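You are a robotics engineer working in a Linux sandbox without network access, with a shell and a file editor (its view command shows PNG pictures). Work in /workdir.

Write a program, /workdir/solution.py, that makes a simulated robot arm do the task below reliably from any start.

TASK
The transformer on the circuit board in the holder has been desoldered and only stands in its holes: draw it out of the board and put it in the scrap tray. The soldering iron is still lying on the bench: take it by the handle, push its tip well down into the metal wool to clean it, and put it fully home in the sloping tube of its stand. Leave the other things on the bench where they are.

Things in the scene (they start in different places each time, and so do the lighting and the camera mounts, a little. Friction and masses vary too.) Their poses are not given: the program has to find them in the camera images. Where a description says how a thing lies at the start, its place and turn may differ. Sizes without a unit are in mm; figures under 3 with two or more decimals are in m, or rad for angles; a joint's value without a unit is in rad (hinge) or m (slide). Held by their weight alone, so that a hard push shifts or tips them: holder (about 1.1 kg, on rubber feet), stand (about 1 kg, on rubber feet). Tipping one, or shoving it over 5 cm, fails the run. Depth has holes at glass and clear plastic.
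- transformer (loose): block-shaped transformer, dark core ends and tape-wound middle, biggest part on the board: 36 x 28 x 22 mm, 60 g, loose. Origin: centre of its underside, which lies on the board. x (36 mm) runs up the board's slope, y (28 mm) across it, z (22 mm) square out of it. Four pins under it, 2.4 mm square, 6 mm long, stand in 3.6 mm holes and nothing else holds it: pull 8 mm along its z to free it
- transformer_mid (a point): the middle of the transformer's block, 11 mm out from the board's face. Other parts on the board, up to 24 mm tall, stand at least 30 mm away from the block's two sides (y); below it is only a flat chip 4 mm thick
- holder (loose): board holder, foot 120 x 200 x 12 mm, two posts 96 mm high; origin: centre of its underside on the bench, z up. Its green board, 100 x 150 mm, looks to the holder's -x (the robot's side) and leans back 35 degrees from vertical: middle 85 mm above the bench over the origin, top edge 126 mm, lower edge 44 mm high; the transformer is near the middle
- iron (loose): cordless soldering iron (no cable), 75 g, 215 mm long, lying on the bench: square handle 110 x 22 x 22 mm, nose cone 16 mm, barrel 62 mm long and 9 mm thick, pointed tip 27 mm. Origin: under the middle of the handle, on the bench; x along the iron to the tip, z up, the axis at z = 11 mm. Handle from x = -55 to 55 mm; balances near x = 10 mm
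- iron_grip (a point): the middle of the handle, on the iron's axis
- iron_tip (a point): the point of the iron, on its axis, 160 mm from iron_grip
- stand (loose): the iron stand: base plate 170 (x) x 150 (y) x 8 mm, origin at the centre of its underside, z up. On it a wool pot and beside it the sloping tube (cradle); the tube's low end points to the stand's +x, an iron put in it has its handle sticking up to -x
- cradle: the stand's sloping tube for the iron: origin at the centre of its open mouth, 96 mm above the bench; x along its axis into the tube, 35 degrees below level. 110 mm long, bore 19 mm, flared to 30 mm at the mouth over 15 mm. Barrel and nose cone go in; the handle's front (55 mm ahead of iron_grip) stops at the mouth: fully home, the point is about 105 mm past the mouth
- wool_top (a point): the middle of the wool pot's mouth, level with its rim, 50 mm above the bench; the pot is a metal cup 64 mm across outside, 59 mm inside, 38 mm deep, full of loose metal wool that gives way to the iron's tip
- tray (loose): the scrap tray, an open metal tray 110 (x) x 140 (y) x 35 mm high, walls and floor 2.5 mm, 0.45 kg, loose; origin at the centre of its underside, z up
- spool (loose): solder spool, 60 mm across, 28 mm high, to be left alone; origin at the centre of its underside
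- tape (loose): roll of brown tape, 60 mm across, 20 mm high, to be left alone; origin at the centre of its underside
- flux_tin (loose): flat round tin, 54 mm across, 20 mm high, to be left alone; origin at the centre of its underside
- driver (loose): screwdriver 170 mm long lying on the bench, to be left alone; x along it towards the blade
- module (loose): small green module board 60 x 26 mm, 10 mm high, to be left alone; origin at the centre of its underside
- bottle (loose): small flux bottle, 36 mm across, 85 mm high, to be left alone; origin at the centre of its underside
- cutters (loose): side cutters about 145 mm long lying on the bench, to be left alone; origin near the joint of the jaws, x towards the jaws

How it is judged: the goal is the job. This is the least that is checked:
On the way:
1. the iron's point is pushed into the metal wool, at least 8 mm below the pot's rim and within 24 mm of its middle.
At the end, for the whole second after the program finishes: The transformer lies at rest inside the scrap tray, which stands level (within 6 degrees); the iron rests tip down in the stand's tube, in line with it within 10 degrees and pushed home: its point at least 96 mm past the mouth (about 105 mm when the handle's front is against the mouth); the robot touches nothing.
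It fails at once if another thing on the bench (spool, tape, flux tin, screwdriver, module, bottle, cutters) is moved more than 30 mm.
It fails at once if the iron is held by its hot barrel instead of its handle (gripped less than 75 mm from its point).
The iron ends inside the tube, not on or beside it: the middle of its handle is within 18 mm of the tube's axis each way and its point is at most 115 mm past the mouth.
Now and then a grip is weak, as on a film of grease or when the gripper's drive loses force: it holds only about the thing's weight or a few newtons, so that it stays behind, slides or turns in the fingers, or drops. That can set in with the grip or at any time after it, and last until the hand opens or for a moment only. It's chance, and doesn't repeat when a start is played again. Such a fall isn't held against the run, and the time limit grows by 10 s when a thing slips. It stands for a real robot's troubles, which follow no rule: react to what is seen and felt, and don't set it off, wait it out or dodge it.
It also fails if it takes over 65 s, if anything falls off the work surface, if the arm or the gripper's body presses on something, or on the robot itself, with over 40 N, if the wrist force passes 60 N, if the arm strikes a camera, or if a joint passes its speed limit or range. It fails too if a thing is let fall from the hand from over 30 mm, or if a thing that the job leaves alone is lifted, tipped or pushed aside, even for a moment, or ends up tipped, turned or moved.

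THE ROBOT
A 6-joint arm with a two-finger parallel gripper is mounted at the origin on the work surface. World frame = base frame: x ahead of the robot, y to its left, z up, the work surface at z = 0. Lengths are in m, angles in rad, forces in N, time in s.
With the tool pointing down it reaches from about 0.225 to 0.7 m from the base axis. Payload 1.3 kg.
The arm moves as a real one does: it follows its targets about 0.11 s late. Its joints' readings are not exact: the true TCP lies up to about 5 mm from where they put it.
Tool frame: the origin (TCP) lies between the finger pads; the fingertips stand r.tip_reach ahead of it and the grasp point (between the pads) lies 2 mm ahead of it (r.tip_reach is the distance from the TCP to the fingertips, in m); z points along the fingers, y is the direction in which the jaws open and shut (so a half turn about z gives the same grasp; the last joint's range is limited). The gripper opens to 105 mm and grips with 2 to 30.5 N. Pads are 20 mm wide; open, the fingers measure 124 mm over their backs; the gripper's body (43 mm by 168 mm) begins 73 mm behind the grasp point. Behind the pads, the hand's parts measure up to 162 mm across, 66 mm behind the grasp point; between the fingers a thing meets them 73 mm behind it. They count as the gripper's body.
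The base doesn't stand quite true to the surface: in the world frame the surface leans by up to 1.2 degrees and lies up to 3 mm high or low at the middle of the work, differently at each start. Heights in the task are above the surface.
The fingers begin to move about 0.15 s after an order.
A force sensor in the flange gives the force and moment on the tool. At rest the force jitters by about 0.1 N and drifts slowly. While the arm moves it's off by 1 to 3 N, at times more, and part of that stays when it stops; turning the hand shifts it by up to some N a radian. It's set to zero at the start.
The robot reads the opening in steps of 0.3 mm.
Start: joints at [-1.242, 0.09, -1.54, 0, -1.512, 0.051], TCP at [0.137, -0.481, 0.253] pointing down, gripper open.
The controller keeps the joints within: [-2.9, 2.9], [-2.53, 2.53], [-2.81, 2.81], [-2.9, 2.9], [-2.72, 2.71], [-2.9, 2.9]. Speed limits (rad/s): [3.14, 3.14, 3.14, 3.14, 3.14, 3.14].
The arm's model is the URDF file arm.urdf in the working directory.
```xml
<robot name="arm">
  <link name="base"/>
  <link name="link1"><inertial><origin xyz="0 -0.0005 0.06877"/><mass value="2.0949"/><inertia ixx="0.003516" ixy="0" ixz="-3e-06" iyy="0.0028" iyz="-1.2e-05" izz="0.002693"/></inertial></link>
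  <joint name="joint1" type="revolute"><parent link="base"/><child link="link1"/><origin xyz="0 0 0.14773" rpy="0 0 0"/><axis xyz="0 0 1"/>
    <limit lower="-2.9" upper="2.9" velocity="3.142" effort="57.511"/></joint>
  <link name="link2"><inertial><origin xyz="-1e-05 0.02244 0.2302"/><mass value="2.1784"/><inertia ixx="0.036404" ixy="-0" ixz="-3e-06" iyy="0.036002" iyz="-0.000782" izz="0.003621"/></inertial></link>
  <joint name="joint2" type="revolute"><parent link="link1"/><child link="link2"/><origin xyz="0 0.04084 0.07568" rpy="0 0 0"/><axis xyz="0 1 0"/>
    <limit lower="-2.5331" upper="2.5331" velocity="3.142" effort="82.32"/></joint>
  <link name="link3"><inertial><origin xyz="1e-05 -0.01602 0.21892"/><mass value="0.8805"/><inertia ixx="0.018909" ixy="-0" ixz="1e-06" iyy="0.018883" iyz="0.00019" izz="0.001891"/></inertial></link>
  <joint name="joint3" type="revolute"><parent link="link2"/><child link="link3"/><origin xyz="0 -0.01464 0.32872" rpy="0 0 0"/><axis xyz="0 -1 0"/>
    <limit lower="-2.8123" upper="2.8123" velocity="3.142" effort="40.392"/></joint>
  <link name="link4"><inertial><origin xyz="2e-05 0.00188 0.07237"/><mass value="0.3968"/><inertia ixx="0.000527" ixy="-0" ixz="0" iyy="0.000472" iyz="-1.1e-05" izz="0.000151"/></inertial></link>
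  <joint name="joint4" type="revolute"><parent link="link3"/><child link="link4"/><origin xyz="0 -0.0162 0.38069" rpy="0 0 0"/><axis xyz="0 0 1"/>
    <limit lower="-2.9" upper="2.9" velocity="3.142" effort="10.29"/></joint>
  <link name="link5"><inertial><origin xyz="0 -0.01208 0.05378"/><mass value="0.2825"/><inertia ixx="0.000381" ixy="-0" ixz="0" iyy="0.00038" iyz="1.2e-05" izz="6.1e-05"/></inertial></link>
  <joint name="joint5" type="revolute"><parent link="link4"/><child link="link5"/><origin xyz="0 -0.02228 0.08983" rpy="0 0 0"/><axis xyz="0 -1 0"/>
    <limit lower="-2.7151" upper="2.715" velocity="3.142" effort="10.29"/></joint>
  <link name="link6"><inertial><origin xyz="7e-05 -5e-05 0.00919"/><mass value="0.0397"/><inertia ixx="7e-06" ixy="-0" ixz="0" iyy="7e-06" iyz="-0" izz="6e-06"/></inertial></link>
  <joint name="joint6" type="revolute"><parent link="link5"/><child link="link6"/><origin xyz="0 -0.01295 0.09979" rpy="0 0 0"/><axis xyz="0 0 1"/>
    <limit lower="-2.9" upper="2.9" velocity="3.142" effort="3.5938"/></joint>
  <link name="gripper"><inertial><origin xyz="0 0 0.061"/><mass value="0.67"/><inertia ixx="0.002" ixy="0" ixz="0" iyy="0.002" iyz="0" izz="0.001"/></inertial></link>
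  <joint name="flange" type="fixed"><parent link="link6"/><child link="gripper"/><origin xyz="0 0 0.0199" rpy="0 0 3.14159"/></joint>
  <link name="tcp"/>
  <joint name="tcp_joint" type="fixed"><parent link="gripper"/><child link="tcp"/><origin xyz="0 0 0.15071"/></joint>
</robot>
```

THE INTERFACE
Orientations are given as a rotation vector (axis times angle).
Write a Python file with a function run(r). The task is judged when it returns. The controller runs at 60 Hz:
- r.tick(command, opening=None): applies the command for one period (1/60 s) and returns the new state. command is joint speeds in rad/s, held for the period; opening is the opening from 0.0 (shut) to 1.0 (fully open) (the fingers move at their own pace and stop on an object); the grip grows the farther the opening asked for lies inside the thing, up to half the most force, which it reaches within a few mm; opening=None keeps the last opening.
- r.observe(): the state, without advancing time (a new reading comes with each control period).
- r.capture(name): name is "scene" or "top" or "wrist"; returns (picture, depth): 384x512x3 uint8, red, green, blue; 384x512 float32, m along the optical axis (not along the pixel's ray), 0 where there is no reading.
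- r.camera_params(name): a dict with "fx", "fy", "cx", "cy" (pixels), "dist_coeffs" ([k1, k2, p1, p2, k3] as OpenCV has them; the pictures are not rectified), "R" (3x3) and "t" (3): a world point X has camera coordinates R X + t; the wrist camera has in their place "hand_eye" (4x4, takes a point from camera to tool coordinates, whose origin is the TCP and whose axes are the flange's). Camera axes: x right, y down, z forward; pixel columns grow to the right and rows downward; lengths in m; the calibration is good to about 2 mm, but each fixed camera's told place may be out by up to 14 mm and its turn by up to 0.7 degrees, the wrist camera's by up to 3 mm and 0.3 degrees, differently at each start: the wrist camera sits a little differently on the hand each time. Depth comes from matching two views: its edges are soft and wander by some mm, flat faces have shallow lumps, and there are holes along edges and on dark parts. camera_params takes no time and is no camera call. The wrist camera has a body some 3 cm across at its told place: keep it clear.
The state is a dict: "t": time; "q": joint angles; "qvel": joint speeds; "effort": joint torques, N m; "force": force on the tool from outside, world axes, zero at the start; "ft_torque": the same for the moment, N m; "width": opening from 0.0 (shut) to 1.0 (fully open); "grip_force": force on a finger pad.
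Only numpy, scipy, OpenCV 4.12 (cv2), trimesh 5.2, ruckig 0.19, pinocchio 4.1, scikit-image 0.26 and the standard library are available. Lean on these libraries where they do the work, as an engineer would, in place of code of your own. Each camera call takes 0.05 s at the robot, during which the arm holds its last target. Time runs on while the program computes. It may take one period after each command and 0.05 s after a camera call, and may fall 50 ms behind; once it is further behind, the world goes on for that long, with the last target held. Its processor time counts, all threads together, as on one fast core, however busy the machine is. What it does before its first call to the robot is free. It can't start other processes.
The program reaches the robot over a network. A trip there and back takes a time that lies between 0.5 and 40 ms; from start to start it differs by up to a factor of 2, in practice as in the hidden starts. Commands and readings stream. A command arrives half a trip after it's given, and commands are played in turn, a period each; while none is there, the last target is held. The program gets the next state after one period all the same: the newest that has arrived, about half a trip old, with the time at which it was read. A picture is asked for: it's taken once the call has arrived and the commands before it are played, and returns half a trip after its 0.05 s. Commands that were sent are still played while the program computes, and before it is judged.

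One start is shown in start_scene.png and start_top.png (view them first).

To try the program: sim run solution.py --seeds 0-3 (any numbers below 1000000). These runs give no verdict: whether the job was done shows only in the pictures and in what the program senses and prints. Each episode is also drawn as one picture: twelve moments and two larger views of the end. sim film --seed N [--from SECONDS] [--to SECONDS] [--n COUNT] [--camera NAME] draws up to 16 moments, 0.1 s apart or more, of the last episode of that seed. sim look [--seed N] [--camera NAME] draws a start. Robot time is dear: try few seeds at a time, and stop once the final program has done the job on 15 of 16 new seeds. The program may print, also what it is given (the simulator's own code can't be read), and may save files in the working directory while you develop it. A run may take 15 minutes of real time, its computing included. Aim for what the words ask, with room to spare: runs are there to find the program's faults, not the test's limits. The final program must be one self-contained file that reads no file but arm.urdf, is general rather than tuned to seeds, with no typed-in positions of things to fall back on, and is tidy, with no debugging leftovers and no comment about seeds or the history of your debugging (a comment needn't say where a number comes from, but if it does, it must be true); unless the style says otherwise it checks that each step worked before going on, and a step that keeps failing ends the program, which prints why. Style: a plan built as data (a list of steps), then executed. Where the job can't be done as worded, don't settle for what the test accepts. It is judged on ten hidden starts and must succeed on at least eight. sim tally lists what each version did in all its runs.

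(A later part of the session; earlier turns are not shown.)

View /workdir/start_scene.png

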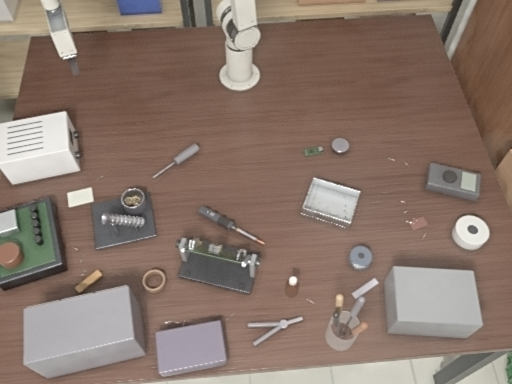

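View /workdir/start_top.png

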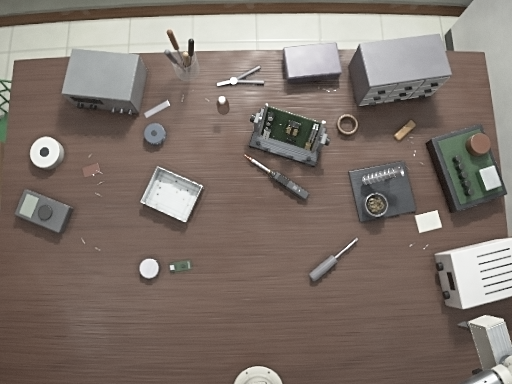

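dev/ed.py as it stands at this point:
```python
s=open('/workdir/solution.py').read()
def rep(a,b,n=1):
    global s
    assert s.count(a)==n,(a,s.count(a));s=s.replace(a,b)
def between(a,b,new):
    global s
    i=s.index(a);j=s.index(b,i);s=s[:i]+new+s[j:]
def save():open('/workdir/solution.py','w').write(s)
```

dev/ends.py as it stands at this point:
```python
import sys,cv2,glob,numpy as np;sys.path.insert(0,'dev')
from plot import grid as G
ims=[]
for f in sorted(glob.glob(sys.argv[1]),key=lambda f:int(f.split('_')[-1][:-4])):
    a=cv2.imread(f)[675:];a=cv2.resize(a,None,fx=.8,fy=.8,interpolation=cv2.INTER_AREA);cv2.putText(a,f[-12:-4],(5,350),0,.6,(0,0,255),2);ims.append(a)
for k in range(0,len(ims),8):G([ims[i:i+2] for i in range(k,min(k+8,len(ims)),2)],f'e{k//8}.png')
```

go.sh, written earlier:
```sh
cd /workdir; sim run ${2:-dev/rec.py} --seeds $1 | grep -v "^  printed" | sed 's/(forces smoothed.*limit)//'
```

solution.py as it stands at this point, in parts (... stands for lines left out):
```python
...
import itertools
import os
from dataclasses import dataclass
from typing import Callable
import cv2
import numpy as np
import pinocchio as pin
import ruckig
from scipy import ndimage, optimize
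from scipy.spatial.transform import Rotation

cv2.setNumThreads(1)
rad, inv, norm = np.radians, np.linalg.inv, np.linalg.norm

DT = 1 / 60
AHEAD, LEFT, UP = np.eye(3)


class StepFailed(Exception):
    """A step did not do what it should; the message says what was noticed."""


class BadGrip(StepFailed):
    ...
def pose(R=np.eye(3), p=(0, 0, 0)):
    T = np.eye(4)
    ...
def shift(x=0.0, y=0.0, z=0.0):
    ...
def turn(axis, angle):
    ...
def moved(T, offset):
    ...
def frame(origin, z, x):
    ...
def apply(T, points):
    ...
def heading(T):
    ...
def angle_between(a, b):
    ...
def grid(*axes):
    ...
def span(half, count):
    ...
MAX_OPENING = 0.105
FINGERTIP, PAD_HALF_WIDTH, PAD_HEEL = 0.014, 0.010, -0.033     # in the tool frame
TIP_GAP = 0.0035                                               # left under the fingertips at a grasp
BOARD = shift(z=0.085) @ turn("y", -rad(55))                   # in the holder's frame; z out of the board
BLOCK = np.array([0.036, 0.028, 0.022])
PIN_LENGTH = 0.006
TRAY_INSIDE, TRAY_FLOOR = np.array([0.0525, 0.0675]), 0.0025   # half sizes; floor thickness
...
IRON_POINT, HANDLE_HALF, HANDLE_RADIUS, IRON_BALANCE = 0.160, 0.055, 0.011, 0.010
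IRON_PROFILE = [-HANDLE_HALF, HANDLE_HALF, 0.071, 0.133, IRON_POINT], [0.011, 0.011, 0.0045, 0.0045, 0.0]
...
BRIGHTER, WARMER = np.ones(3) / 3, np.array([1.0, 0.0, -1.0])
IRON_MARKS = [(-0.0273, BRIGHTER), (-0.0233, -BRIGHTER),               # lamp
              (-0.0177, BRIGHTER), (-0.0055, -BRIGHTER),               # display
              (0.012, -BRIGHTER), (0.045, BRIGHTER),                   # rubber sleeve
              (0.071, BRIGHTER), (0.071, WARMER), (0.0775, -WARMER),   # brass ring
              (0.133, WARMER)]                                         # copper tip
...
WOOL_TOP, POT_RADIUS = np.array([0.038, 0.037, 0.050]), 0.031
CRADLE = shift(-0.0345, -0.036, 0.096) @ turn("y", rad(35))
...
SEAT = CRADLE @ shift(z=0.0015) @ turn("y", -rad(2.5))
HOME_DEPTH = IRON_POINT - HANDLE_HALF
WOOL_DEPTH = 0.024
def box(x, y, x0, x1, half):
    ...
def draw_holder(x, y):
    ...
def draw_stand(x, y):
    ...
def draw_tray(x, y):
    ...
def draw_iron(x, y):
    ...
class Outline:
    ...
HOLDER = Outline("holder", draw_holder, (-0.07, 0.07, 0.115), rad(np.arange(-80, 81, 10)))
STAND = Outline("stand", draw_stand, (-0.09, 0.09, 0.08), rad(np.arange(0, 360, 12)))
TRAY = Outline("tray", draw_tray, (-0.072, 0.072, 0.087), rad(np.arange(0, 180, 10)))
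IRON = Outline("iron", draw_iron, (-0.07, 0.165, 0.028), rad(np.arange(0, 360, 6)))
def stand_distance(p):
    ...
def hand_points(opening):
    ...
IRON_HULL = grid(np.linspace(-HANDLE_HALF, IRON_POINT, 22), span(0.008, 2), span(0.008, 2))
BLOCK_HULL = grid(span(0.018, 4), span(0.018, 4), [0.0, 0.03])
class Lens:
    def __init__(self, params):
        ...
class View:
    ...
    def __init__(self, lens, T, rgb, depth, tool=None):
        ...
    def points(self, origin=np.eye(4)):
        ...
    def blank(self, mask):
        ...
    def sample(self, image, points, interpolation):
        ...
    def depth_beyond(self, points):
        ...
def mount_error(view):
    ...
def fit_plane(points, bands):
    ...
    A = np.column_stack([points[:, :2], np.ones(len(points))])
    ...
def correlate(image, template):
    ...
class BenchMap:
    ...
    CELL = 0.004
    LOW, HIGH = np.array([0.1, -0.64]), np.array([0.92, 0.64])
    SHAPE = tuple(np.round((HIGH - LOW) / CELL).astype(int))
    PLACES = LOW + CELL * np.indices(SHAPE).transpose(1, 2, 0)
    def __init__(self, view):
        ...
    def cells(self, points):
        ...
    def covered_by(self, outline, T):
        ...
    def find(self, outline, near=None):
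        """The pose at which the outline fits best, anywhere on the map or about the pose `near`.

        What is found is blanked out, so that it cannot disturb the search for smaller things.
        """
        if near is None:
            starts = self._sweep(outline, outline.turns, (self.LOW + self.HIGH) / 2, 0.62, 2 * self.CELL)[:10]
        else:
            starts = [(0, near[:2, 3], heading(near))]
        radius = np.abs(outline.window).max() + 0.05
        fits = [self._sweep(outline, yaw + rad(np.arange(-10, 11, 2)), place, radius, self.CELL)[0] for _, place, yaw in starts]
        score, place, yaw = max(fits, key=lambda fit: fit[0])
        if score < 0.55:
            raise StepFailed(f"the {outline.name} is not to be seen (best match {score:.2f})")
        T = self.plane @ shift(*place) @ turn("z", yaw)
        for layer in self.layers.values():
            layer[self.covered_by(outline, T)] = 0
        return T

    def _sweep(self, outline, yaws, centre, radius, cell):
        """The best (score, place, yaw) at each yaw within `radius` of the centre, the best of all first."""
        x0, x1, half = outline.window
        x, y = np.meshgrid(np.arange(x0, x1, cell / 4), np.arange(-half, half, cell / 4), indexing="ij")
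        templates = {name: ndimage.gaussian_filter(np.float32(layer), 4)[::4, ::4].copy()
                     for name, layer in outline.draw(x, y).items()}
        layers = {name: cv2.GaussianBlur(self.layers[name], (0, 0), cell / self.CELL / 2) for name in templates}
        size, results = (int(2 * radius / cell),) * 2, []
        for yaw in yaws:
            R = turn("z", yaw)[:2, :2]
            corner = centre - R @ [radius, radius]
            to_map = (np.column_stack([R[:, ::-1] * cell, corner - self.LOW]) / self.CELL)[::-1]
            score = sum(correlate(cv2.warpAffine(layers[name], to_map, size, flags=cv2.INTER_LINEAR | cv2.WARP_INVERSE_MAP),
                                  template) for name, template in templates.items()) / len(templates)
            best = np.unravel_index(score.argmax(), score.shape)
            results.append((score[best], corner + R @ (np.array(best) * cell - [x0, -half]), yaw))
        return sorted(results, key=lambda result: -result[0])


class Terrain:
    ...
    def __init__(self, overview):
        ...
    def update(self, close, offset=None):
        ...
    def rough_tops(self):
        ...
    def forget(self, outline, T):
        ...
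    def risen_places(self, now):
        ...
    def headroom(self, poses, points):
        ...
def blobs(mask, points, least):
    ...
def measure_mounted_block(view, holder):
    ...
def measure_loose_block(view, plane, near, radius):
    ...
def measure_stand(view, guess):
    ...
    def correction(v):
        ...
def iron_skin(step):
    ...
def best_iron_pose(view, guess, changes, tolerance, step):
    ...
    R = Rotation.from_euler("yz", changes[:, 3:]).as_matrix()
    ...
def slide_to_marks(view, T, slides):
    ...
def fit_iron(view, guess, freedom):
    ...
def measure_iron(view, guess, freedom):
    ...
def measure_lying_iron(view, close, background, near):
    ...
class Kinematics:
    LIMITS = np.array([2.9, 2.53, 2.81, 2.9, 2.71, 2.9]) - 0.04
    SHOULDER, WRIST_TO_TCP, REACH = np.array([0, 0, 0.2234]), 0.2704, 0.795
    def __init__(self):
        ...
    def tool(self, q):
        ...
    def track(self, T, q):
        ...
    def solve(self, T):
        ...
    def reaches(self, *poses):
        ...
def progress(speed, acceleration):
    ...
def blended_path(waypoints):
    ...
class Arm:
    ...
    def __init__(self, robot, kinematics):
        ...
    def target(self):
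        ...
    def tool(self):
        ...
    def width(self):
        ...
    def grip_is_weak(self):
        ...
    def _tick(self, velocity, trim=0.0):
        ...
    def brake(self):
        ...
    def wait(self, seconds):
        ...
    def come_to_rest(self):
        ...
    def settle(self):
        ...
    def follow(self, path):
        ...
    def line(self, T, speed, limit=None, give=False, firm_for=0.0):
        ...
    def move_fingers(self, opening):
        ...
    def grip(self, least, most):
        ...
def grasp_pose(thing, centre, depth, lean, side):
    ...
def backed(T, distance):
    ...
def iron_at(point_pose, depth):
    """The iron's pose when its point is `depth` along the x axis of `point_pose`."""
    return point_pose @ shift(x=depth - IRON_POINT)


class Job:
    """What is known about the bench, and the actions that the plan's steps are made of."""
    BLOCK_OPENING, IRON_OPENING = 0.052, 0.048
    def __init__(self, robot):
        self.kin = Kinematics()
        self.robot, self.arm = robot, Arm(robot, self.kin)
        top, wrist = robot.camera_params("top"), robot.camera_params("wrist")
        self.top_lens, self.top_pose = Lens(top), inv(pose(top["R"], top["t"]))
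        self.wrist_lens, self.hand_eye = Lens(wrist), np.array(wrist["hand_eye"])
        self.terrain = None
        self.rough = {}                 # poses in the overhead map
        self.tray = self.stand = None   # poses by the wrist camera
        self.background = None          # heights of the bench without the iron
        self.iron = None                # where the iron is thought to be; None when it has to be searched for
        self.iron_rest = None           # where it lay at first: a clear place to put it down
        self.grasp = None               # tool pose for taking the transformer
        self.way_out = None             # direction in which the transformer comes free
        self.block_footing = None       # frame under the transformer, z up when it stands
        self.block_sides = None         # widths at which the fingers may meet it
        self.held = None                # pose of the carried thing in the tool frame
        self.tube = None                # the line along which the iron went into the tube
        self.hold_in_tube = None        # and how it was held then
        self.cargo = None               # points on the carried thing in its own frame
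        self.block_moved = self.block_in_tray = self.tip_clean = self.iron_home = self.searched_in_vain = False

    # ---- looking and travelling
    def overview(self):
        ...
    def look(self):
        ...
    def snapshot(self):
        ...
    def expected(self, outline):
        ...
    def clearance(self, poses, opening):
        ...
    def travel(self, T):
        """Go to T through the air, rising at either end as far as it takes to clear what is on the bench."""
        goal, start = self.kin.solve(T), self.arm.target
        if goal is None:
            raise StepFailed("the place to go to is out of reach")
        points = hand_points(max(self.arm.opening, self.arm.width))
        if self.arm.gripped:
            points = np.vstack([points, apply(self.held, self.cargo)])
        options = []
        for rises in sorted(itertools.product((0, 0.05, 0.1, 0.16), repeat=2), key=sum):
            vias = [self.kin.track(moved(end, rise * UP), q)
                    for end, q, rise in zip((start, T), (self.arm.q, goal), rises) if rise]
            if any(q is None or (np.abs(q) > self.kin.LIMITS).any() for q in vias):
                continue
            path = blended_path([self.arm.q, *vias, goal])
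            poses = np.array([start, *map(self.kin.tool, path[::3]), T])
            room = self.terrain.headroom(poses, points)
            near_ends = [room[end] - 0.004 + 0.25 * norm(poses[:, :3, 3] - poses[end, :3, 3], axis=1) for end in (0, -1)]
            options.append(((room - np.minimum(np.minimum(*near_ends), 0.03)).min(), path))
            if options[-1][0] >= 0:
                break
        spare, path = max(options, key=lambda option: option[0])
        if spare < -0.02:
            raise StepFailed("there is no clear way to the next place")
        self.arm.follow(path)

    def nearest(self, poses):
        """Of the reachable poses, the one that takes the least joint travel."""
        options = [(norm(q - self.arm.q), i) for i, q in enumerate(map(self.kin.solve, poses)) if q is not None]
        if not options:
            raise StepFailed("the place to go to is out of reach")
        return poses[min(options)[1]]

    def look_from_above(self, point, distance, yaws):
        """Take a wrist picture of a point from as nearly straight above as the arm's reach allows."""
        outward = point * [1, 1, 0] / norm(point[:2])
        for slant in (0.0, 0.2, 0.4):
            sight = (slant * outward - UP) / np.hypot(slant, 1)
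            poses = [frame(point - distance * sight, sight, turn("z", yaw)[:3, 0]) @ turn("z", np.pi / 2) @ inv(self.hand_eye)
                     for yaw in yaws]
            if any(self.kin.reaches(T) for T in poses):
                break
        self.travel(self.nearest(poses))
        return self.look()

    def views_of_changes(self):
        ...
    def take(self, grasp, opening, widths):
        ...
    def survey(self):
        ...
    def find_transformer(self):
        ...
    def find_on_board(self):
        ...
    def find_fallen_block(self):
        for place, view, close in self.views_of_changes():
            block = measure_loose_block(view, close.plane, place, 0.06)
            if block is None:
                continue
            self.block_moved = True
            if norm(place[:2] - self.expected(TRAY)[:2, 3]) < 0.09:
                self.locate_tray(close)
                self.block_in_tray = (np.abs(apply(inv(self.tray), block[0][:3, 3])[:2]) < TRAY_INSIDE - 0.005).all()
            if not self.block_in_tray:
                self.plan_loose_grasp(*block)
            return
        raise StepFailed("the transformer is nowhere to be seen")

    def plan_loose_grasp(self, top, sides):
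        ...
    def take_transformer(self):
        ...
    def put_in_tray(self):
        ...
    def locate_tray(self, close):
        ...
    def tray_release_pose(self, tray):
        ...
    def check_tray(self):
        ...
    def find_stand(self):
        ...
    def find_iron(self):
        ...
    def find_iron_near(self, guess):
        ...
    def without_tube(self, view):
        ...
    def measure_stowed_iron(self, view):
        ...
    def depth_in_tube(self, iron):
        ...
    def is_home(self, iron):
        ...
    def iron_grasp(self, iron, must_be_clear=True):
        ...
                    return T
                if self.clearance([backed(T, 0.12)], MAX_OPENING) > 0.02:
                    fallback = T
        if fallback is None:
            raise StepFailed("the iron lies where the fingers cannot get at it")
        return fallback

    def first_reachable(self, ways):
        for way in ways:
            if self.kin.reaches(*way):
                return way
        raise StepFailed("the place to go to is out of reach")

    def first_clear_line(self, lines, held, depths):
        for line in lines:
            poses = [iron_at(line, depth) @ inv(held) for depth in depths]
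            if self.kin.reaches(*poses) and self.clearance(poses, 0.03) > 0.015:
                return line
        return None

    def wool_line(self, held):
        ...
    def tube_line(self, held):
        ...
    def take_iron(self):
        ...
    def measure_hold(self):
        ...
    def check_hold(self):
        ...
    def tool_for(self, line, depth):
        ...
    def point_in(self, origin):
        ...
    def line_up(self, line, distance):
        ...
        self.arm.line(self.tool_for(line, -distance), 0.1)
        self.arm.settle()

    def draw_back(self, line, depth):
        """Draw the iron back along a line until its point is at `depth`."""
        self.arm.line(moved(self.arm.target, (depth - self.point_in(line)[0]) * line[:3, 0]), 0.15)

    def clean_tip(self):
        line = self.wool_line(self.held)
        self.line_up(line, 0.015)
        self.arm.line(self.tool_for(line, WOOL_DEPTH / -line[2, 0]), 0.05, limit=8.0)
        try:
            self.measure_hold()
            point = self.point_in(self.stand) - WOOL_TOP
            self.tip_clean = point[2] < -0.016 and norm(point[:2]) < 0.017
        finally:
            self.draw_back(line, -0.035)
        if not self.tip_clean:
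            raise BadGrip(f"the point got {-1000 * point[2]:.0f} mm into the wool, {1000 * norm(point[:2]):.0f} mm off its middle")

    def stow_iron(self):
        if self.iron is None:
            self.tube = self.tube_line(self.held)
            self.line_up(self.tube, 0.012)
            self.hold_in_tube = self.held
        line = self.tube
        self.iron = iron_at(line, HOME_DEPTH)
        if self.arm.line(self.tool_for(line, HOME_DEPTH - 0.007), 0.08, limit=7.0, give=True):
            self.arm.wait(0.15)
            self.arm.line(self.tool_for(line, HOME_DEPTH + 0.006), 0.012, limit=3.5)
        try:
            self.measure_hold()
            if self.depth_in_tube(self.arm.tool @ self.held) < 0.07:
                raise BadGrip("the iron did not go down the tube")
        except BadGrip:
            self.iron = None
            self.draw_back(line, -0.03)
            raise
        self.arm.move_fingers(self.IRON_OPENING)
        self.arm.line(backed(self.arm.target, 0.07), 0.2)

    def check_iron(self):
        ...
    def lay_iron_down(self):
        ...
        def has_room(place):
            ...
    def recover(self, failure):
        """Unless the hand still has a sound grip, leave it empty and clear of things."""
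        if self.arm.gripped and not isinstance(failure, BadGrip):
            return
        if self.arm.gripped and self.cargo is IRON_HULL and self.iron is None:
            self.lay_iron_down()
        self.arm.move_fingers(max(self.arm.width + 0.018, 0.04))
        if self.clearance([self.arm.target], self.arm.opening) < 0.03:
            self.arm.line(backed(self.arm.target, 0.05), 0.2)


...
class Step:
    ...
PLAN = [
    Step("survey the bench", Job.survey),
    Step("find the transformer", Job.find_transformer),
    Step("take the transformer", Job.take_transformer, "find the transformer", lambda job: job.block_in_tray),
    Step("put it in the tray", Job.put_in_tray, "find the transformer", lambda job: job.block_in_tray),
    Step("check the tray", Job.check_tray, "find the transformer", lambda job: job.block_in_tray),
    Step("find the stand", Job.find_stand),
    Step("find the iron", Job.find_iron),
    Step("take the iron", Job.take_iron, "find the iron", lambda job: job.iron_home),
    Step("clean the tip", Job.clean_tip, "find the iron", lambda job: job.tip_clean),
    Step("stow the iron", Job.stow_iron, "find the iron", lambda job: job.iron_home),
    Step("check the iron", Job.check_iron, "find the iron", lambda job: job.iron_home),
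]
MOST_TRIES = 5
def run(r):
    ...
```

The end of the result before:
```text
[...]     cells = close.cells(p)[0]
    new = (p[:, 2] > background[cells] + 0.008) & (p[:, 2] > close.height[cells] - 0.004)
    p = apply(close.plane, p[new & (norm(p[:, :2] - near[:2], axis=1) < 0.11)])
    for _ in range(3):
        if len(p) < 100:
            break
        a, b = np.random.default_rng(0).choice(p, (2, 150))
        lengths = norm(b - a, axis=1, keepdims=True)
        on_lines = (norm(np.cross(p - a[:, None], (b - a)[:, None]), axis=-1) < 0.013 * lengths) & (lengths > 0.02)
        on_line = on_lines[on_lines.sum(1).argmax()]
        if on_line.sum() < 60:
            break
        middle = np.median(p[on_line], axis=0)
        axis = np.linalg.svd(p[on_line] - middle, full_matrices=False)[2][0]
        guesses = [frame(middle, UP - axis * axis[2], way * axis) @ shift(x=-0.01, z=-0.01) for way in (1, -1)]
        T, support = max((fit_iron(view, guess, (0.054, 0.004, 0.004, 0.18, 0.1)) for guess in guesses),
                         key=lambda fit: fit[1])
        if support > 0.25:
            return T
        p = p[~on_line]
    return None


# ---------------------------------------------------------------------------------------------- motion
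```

```bash
cd /workdir; python3 - <<'E'
import sys;sys.path.insert(0,'dev')
from ed import *
import ed
rep("AHEAD, LEFT, UP = np.eye(3)","AHEAD, UP = np.array([1.0, 0.0, 0.0]), np.array([0.0, 0.0, 1.0])")
rep("BLOCK_OPENING, IRON_OPENING = 0.052, 0.048","IRON_OPENING = 0.048")
rep('''        raise StepFailed("the transformer is nowhere''','''        self.block_moved = False
        raise StepFailed("the transformer is nowhere''')
rep('''        if self.clearance([self.arm.target], self.arm.opening) < 0.03:
            self.arm.line(backed(self.arm.target, 0.05), 0.2)''','''        away = backed(self.arm.target, 0.05)
        if self.clearance([self.arm.target], self.arm.opening) < 0.03 and self.kin.reaches(away):
            self.arm.line(away, 0.2)''')
i=ed.s.index('    def first_reachable');j=ed.s.index('    def first_clear_line');blk=ed.s[i:j];rep(blk,'')
rep('    def look_from_above',blk.replace("ways):\n",'ways):\n        """The first of these lists of poses that the arm can follow."""\n')+'    def look_from_above')
rep('''        self.block_moved = self.block_in_tray = self.tip_clean = self.iron_home = self.searched_in_vain = False
''','''        self.block_moved = False        # whether the transformer is known to have left the board
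        self.searched_in_vain = False   # whether a search for a fallen thing has come to nothing
        self.block_in_tray = self.tip_clean = self.iron_home = False
''')
rep('''        self.tube = None                # the line along which the iron went into the tube
        self.hold_in_tube = None        # and how it was held then
        self.cargo = None               # points on the carried thing in its own frame
''','''        self.cargo = None               # points on the carried thing in its own frame
        self.tube = None                # the line along which the iron went into the tube
        self.hold_in_tube = None        # and how it was held then
''')
rep("None when it has to be searched for","None while carried or lost")
rep('''        fits = [self._sweep(outline, yaw + rad(np.arange(-10, 11, 2)), place, radius, self.CELL)[0] for _, place, yaw in starts]''','''        fits = [self._sweep(outline, yaw + rad(span(10, 11)), place, radius, self.CELL)[0] for _, place, yaw in starts]''')
rep('''            score = sum(correlate(cv2.warpAffine(layers[name], to_map, size, flags=cv2.INTER_LINEAR | cv2.WARP_INVERSE_MAP),
                                  template) for name, template in templates.items()) / len(templates)
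''','''            turned = {name: cv2.warpAffine(layer, to_map, size, flags=cv2.INTER_LINEAR | cv2.WARP_INVERSE_MAP)
                      for name, layer in layers.items()}
            score = np.mean([correlate(turned[name], template) for name, template in templates.items()], axis=0)
''')
rep('''            poses = [frame(point - distance * sight, sight, turn("z", yaw)[:3, 0]) @ turn("z", np.pi / 2) @ inv(self.hand_eye)
                     for yaw in yaws]
''','''            cameras = [frame(point - distance * sight, sight, turn("z", yaw)[:3, 0]) @ turn("z", np.pi / 2) for yaw in yaws]
            poses = [camera @ inv(self.hand_eye) for camera in cameras]
'''.replace("cameras = [frame(point - distance * sight,","eye = point - distance * sight\n            cameras = [frame(eye,"))
rep('''            raise BadGrip(f"the point got {-1000 * point[2]:.0f} mm into the wool, {1000 * norm(point[:2]):.0f} mm off its middle")''','''            raise BadGrip(f"the point got {-1000 * point[2]:.0f} mm below the wool pot's rim, "
                          f"{1000 * norm(point[:2]):.0f} mm off its middle")''')
rep('''            near_ends = [''','''            # The path should keep 30 mm clear, but may come as close as its ends do while it is near them.
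            near_ends = [''')
rep('''    def stow_iron(self):
''','''    def stow_iron(self):
        """Slide the iron down the tube until its handle is felt to meet the mouth, and let go."""
''')
rep('''    def clean_tip(self):
''','''    def clean_tip(self):
        """Push the point into the wool, confirm by camera how deep it got, and draw it out again."""
''')
save()
E
cat > dev/t10.py <<'E'
import sys,pickle,glob;sys.path.insert(0,'.')
import solution as S
from solution import *
f=S.blobs
def g(m,p,l):
    b=f(m,p,l);x=max(b,key=len);print(len(x),(np.ptp(np.percentile(x[:,:2],[3,97],axis=0),axis=0)*1e3).round(1),end=' | ');return b
S.blobs=g
for fn in sorted(glob.glob('data/run_*.pkl')):
    L=pickle.load(open(fn,'rb'));d=L['views'][1];v=View(Lens(d['p']),d['T'],d['rgb'],d['depth'],d['tool']);H=L['job']['rough']['holder']
    b=measure_mounted_block(v,shift(*H[:2,3])@turn('z',heading(H)));print(b is not None,(v.rgb[...,1]>v.rgb[...,0].astype(int)+4).sum())
E
python3 dev/t10.py; python3 dev/fake.py | grep -c " ok$"; awk 'length>125' solution.py; grep -n -i "seed\|debug" solution.py
```

```text
839 [33.5 24.2] | True 12026
884 [34.4 24.6] | True 13095
884 [34.8 24.7] | True 13035
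885 [33.4 23.7] | True 15664
851 [33.5 24.2] | True 10012
847 [33.7 24.3] | True 8251
914 [34.  24.1] | True 11494
905 [35.3 24.7] | True 13428
847 [35.2 24.7] | True 10236
909 [34.9 24.3] | True 9352
852 [34.1 23.6] | True 16131
872 [35.6 23.7] | True 9485
872 [34.8 24.7] | True 9990
839 [35.1 23.9] | True 11268
863 [33.6 24.2] | True 10760
889 [35.1 24.5] | True 10860
905 [34.5 24.1] | True 10190
864 [35.1 24.4] | True 11376
52
```

```bash
cd /workdir; bash dev/go.sh 2000-2007 solution.py | grep -v drawn;  python3 dev/ends.py "pics/film_$(ls -t pics | head -1 | cut -d_ -f2)_*.png"
```

View /workdir/e0.png

```text
seed 2000: ran (33.57 s, 0.85 s of it while the program computed)
  peaks : {'wrist_N': 5.43, 'joint_speed': 0.73}
    The iron's point is 105 mm past the tube's mouth.
    Done after 32.2 s.
seed 2001: ran (29.82 s, 0.9 s of it while the program computed)
  peaks : {'wrist_N': 5.81, 'joint_speed': 0.73}
    The iron's point is 104 mm past the tube's mouth.
    Done after 28.4 s.
seed 2002: ran (31.72 s, 0.86 s of it while the program computed)
  peaks : {'wrist_N': 5.21, 'joint_speed': 0.73}
    The iron's point is 104 mm past the tube's mouth.
    Done after 30.4 s.
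seed 2003: ran (31.49 s, 0.88 s of it while the program computed)
  peaks : {'wrist_N': 6.19, 'joint_speed': 0.62}
    The iron's point is 103 mm past the tube's mouth.
    Done after 30.1 s.
seed 2004: ran (35.81 s, 0.92 s of it while the program computed)
  peaks : {'wrist_N': 4.78, 'joint_speed': 0.66}
    18.6 s, take the iron: the grip has gone weak
    The iron's point is 105 mm past the tube's mouth.
    Done after 34.4 s.
seed 2005: ran (34.64 s, 0.91 s of it while the program computed)
  peaks : {'wrist_N': 5.25, 'joint_speed': 0.73}
    The iron's point is 103 mm past the tube's mouth.
    Done after 33.2 s.
seed 2006: ran (31.72 s, 0.85 s of it while the program computed)
  peaks : {'wrist_N': 4.66, 'joint_speed': 0.73}
    The iron's point is 103 mm past the tube's mouth.
    Done after 30.3 s.
seed 2007: ran (31.37 s, 0.82 s of it while the program computed)
  peaks : {'wrist_N': 3.27, 'joint_speed': 0.73}
    The iron's point is 103 mm past the tube's mouth.
    Done after 30.0 s.
8 run
```

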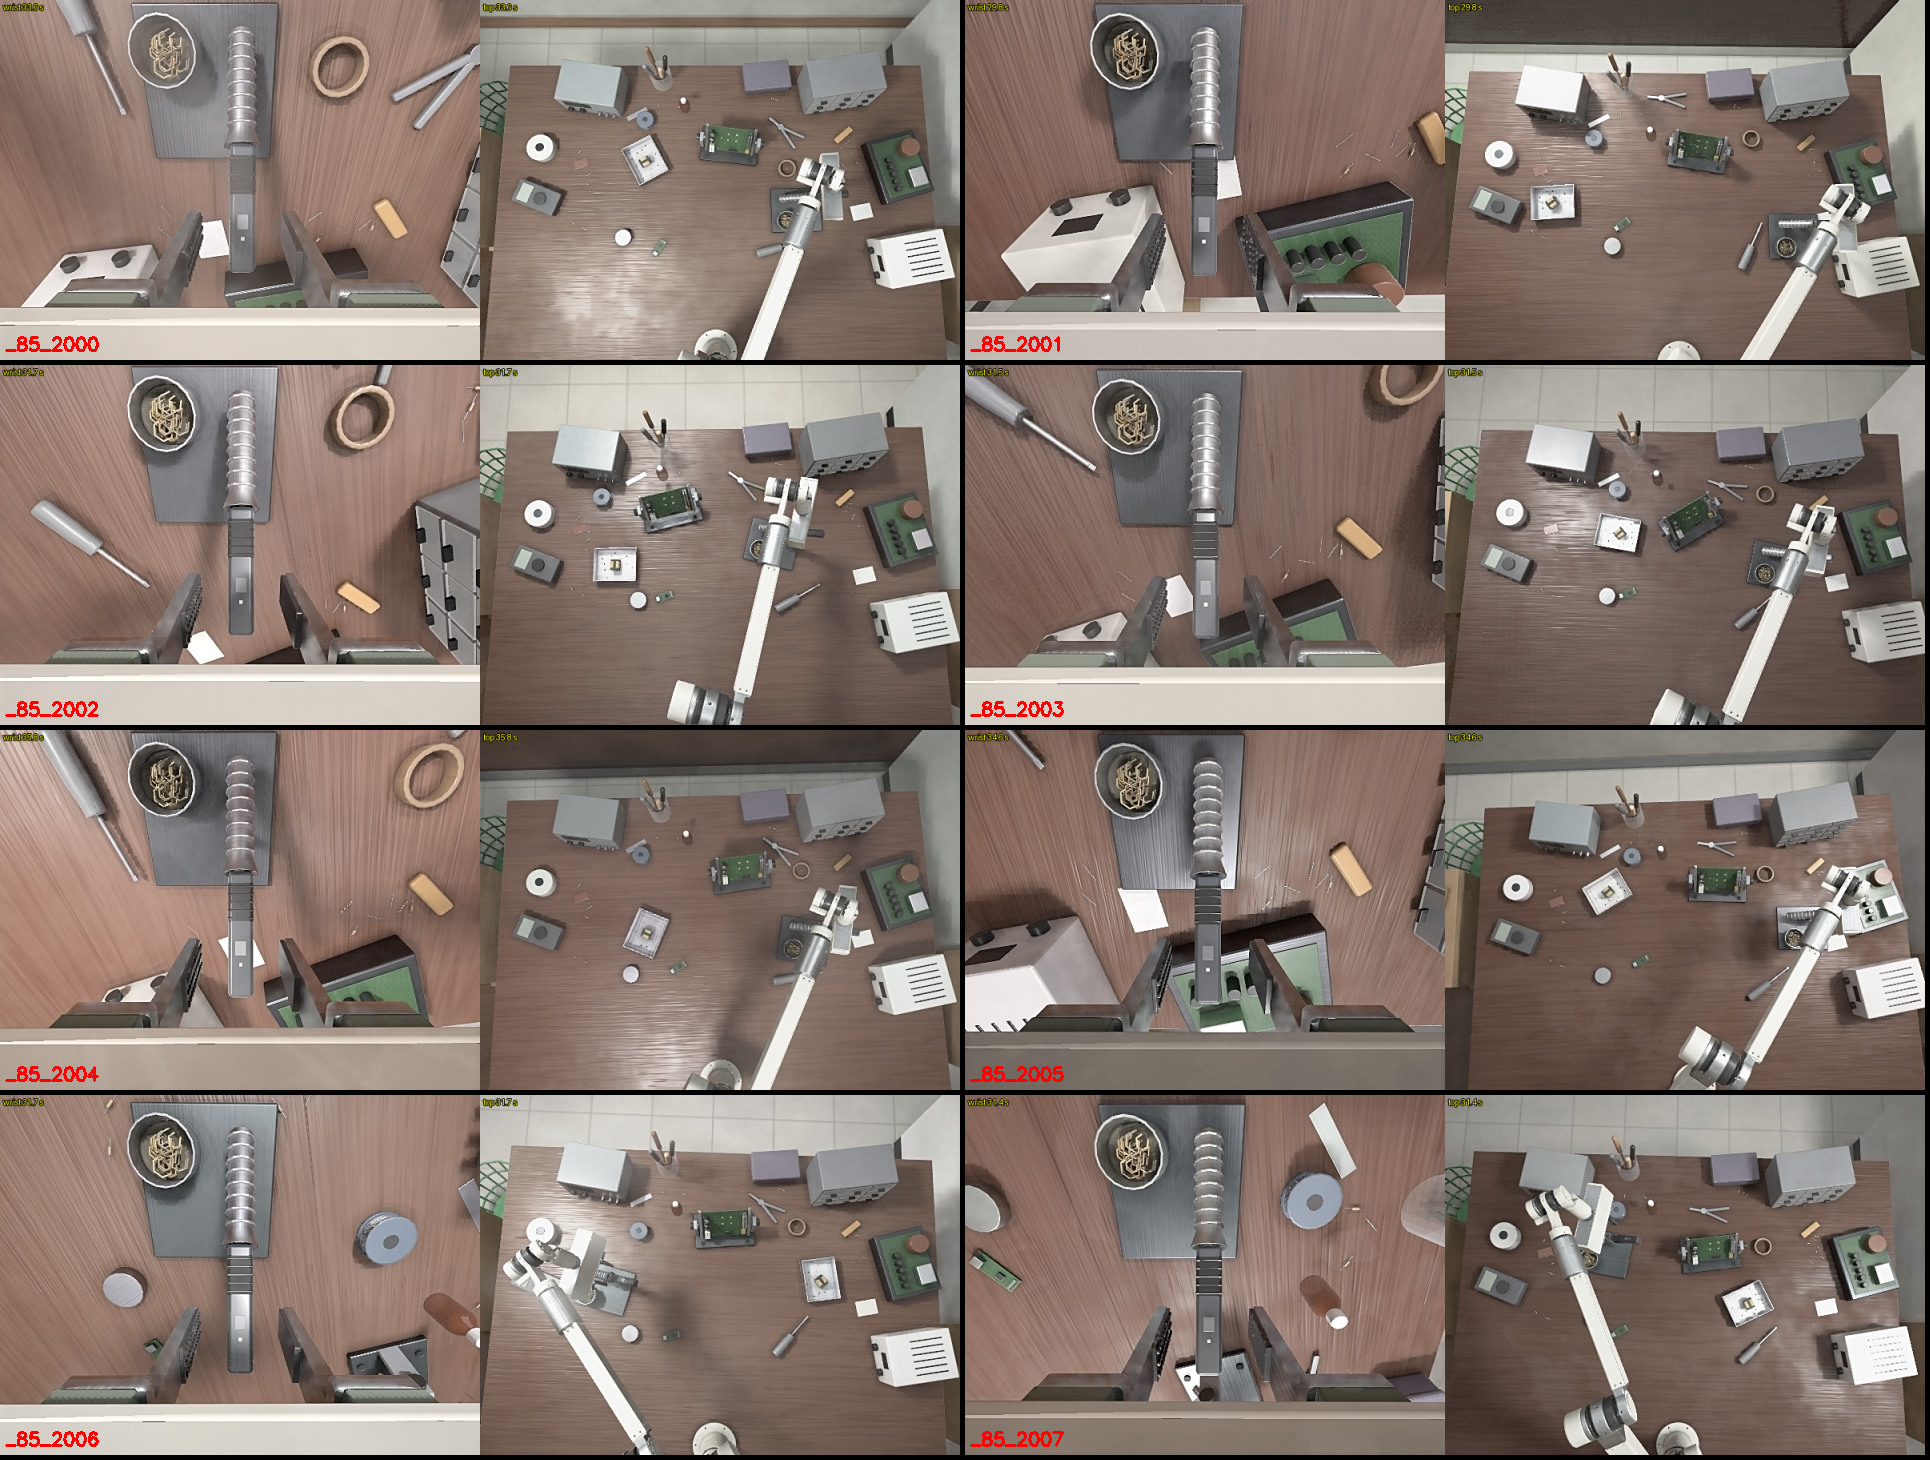

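```bash
cd /workdir; bash dev/go.sh 2008-2015 solution.py | grep -v drawn;  python3 dev/ends.py "pics/film_$(ls -t pics | head -1 | cut -d_ -f2)_*.png"; sim tally
```

View /workdir/e0.png

```text
seed 2008: ran (31.68 s, 0.85 s of it while the program computed)
  peaks : {'wrist_N': 4.89, 'joint_speed': 0.64}
    The iron's point is 105 mm past the tube's mouth.
    Done after 30.3 s.
seed 2009: ran (35.98 s, 1.02 s of it while the program computed)
  peaks : {'wrist_N': 7.31, 'joint_speed': 0.62}
    17.6 s, take the iron: the grip has gone weak
    The iron's point is 103 mm past the tube's mouth.
    Done after 34.5 s.
seed 2010: ran (30.27 s, 0.85 s of it while the program computed)
  peaks : {'wrist_N': 5.53, 'joint_speed': 0.73}
    The iron's point is 103 mm past the tube's mouth.
    Done after 28.9 s.
seed 2011: ran (32.53 s, 0.85 s of it while the program computed)
  peaks : {'wrist_N': 5.32, 'joint_speed': 0.73}
    The iron's point is 104 mm past the tube's mouth.
    Done after 31.2 s.
seed 2012: ran (31.22 s, 0.89 s of it while the program computed)
  peaks : {'wrist_N': 5.71, 'joint_speed': 0.72}
    The iron's point is 105 mm past the tube's mouth.
    Done after 29.8 s.
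seed 2013: ran (31.82 s, 0.78 s of it while the program computed)
  peaks : {'wrist_N': 5.62, 'joint_speed': 0.73}
    The iron's point is 105 mm past the tube's mouth.
    Done after 30.4 s.
seed 2014: ran (32.45 s, 0.77 s of it while the program computed)
  peaks : {'wrist_N': 4.58, 'joint_speed': 0.73}
    The iron's point is 104 mm past the tube's mouth.
    Done after 31.1 s.
seed 2015: ran (31.68 s, 0.89 s of it while the program computed)
  peaks : {'wrist_N': 6.43, 'joint_speed': 0.73}
    The iron's point is 102 mm past the tube's mouth.
    Done after 30.3 s.
8 run
versions 1-2: 14 runs
version 3, dev/look.py: 2 runs, on seeds 0-1; peak wrist force 3 N, highest fall 0 mm, largest shift of a thing to be left alone 0 mm
version 4, dev/rec.py: 1 runs, on seeds 1; peak wrist force 6 N, highest fall 0 mm, largest shift of a thing to be left alone 0 mm
version 5, dev/rec.py: 4 runs, on seeds 0-3; peak wrist force 7 N, highest fall 1 mm, largest shift of a thing to be left alone 0 mm
version 6, dev/f1.py: 1 runs, on seeds 2; peak wrist force 7 N, highest fall 124 mm, largest shift of a thing to be left alone 0 mm
version 7, dev/f1.py: 3 runs, on seeds 4-6; peak wrist force 7 N, highest fall 190 mm, largest shift of a thing to be left alone 1 mm
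version 8, dev/rec.py: 8 runs, on seeds 4-11; peak wrist force 7 N, highest fall 18 mm, largest shift of a thing to be left alone 0 mm
version 9, dev/dump.py: 40 runs, on seeds 100-139; peak wrist force 0 N, highest fall 0 mm, largest shift of a thing to be left alone 0 mm
version 10, dev/f1.py: 1 runs, on seeds 12; peak wrist force 6 N, highest fall 77 mm, largest shift of a thing to be left alone 0 mm
version 11, dev/f2.py: 1 runs, on seeds 13; peak wrist force 7 N, highest fall 5 mm, largest shift of a thing to be left alone 0 mm
version 12, dev/f3.py: 1 runs, on seeds 14; peak wrist force 6 N, highest fall 123 mm, largest shift of a thing to be left alone 0 mm
version 13, dev/f4.py: 1 runs, on seeds 15; peak wrist force 6 N, highest fall 1 mm, largest shift of a thing to be left alone 0 mm
version 14, solution.py as it stands: 16 runs, on seeds 2000-2015; peak wrist force 7 N, highest fall 1 mm, largest shift of a thing to be left alone 0 mm
```

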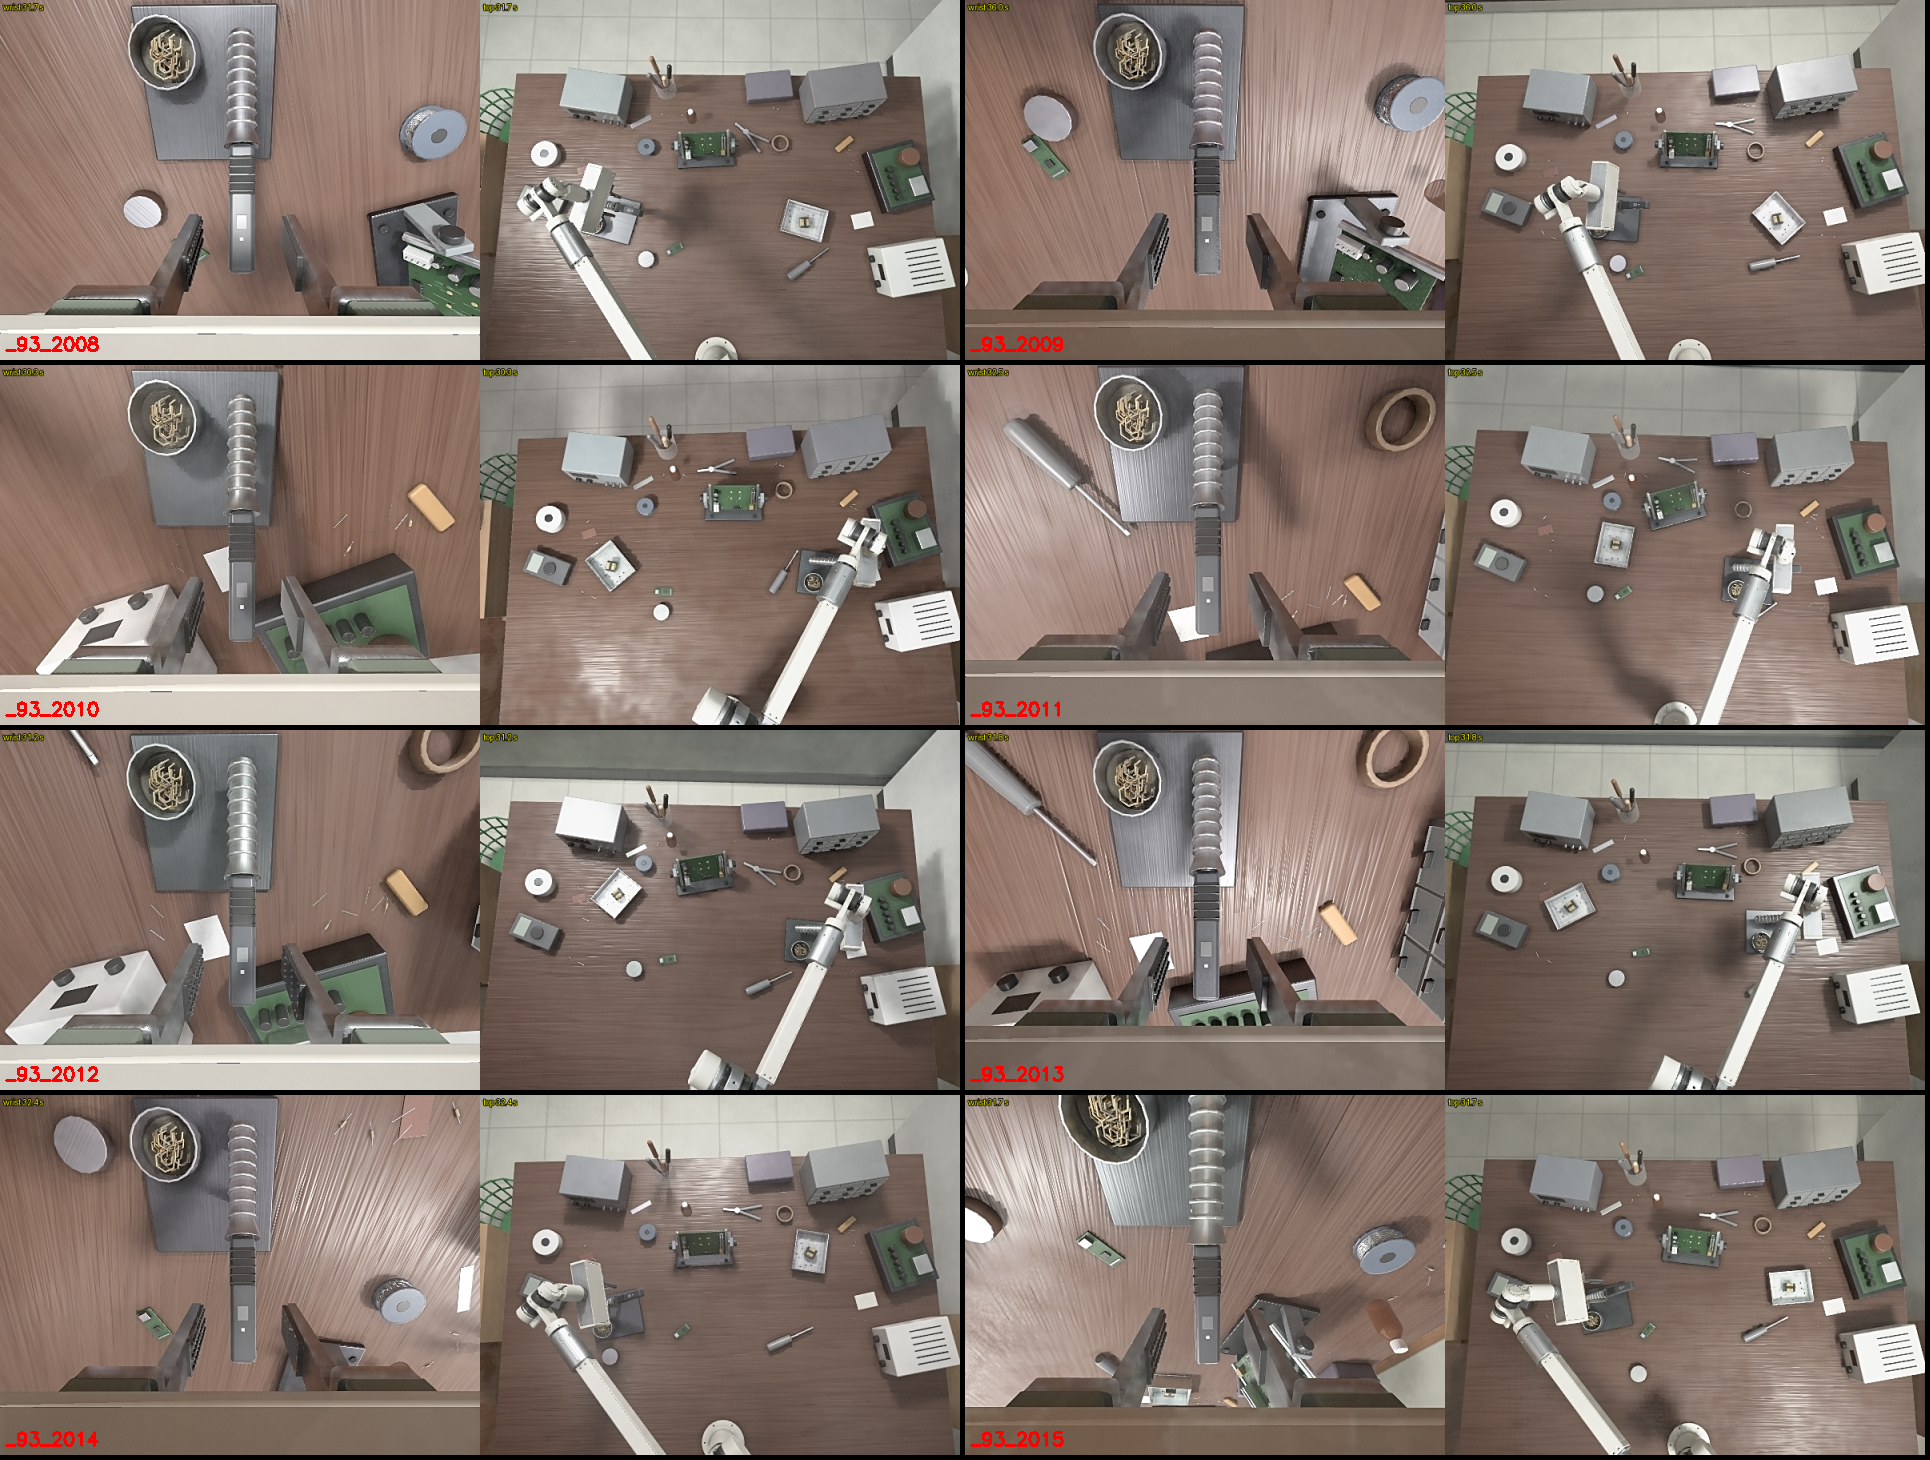

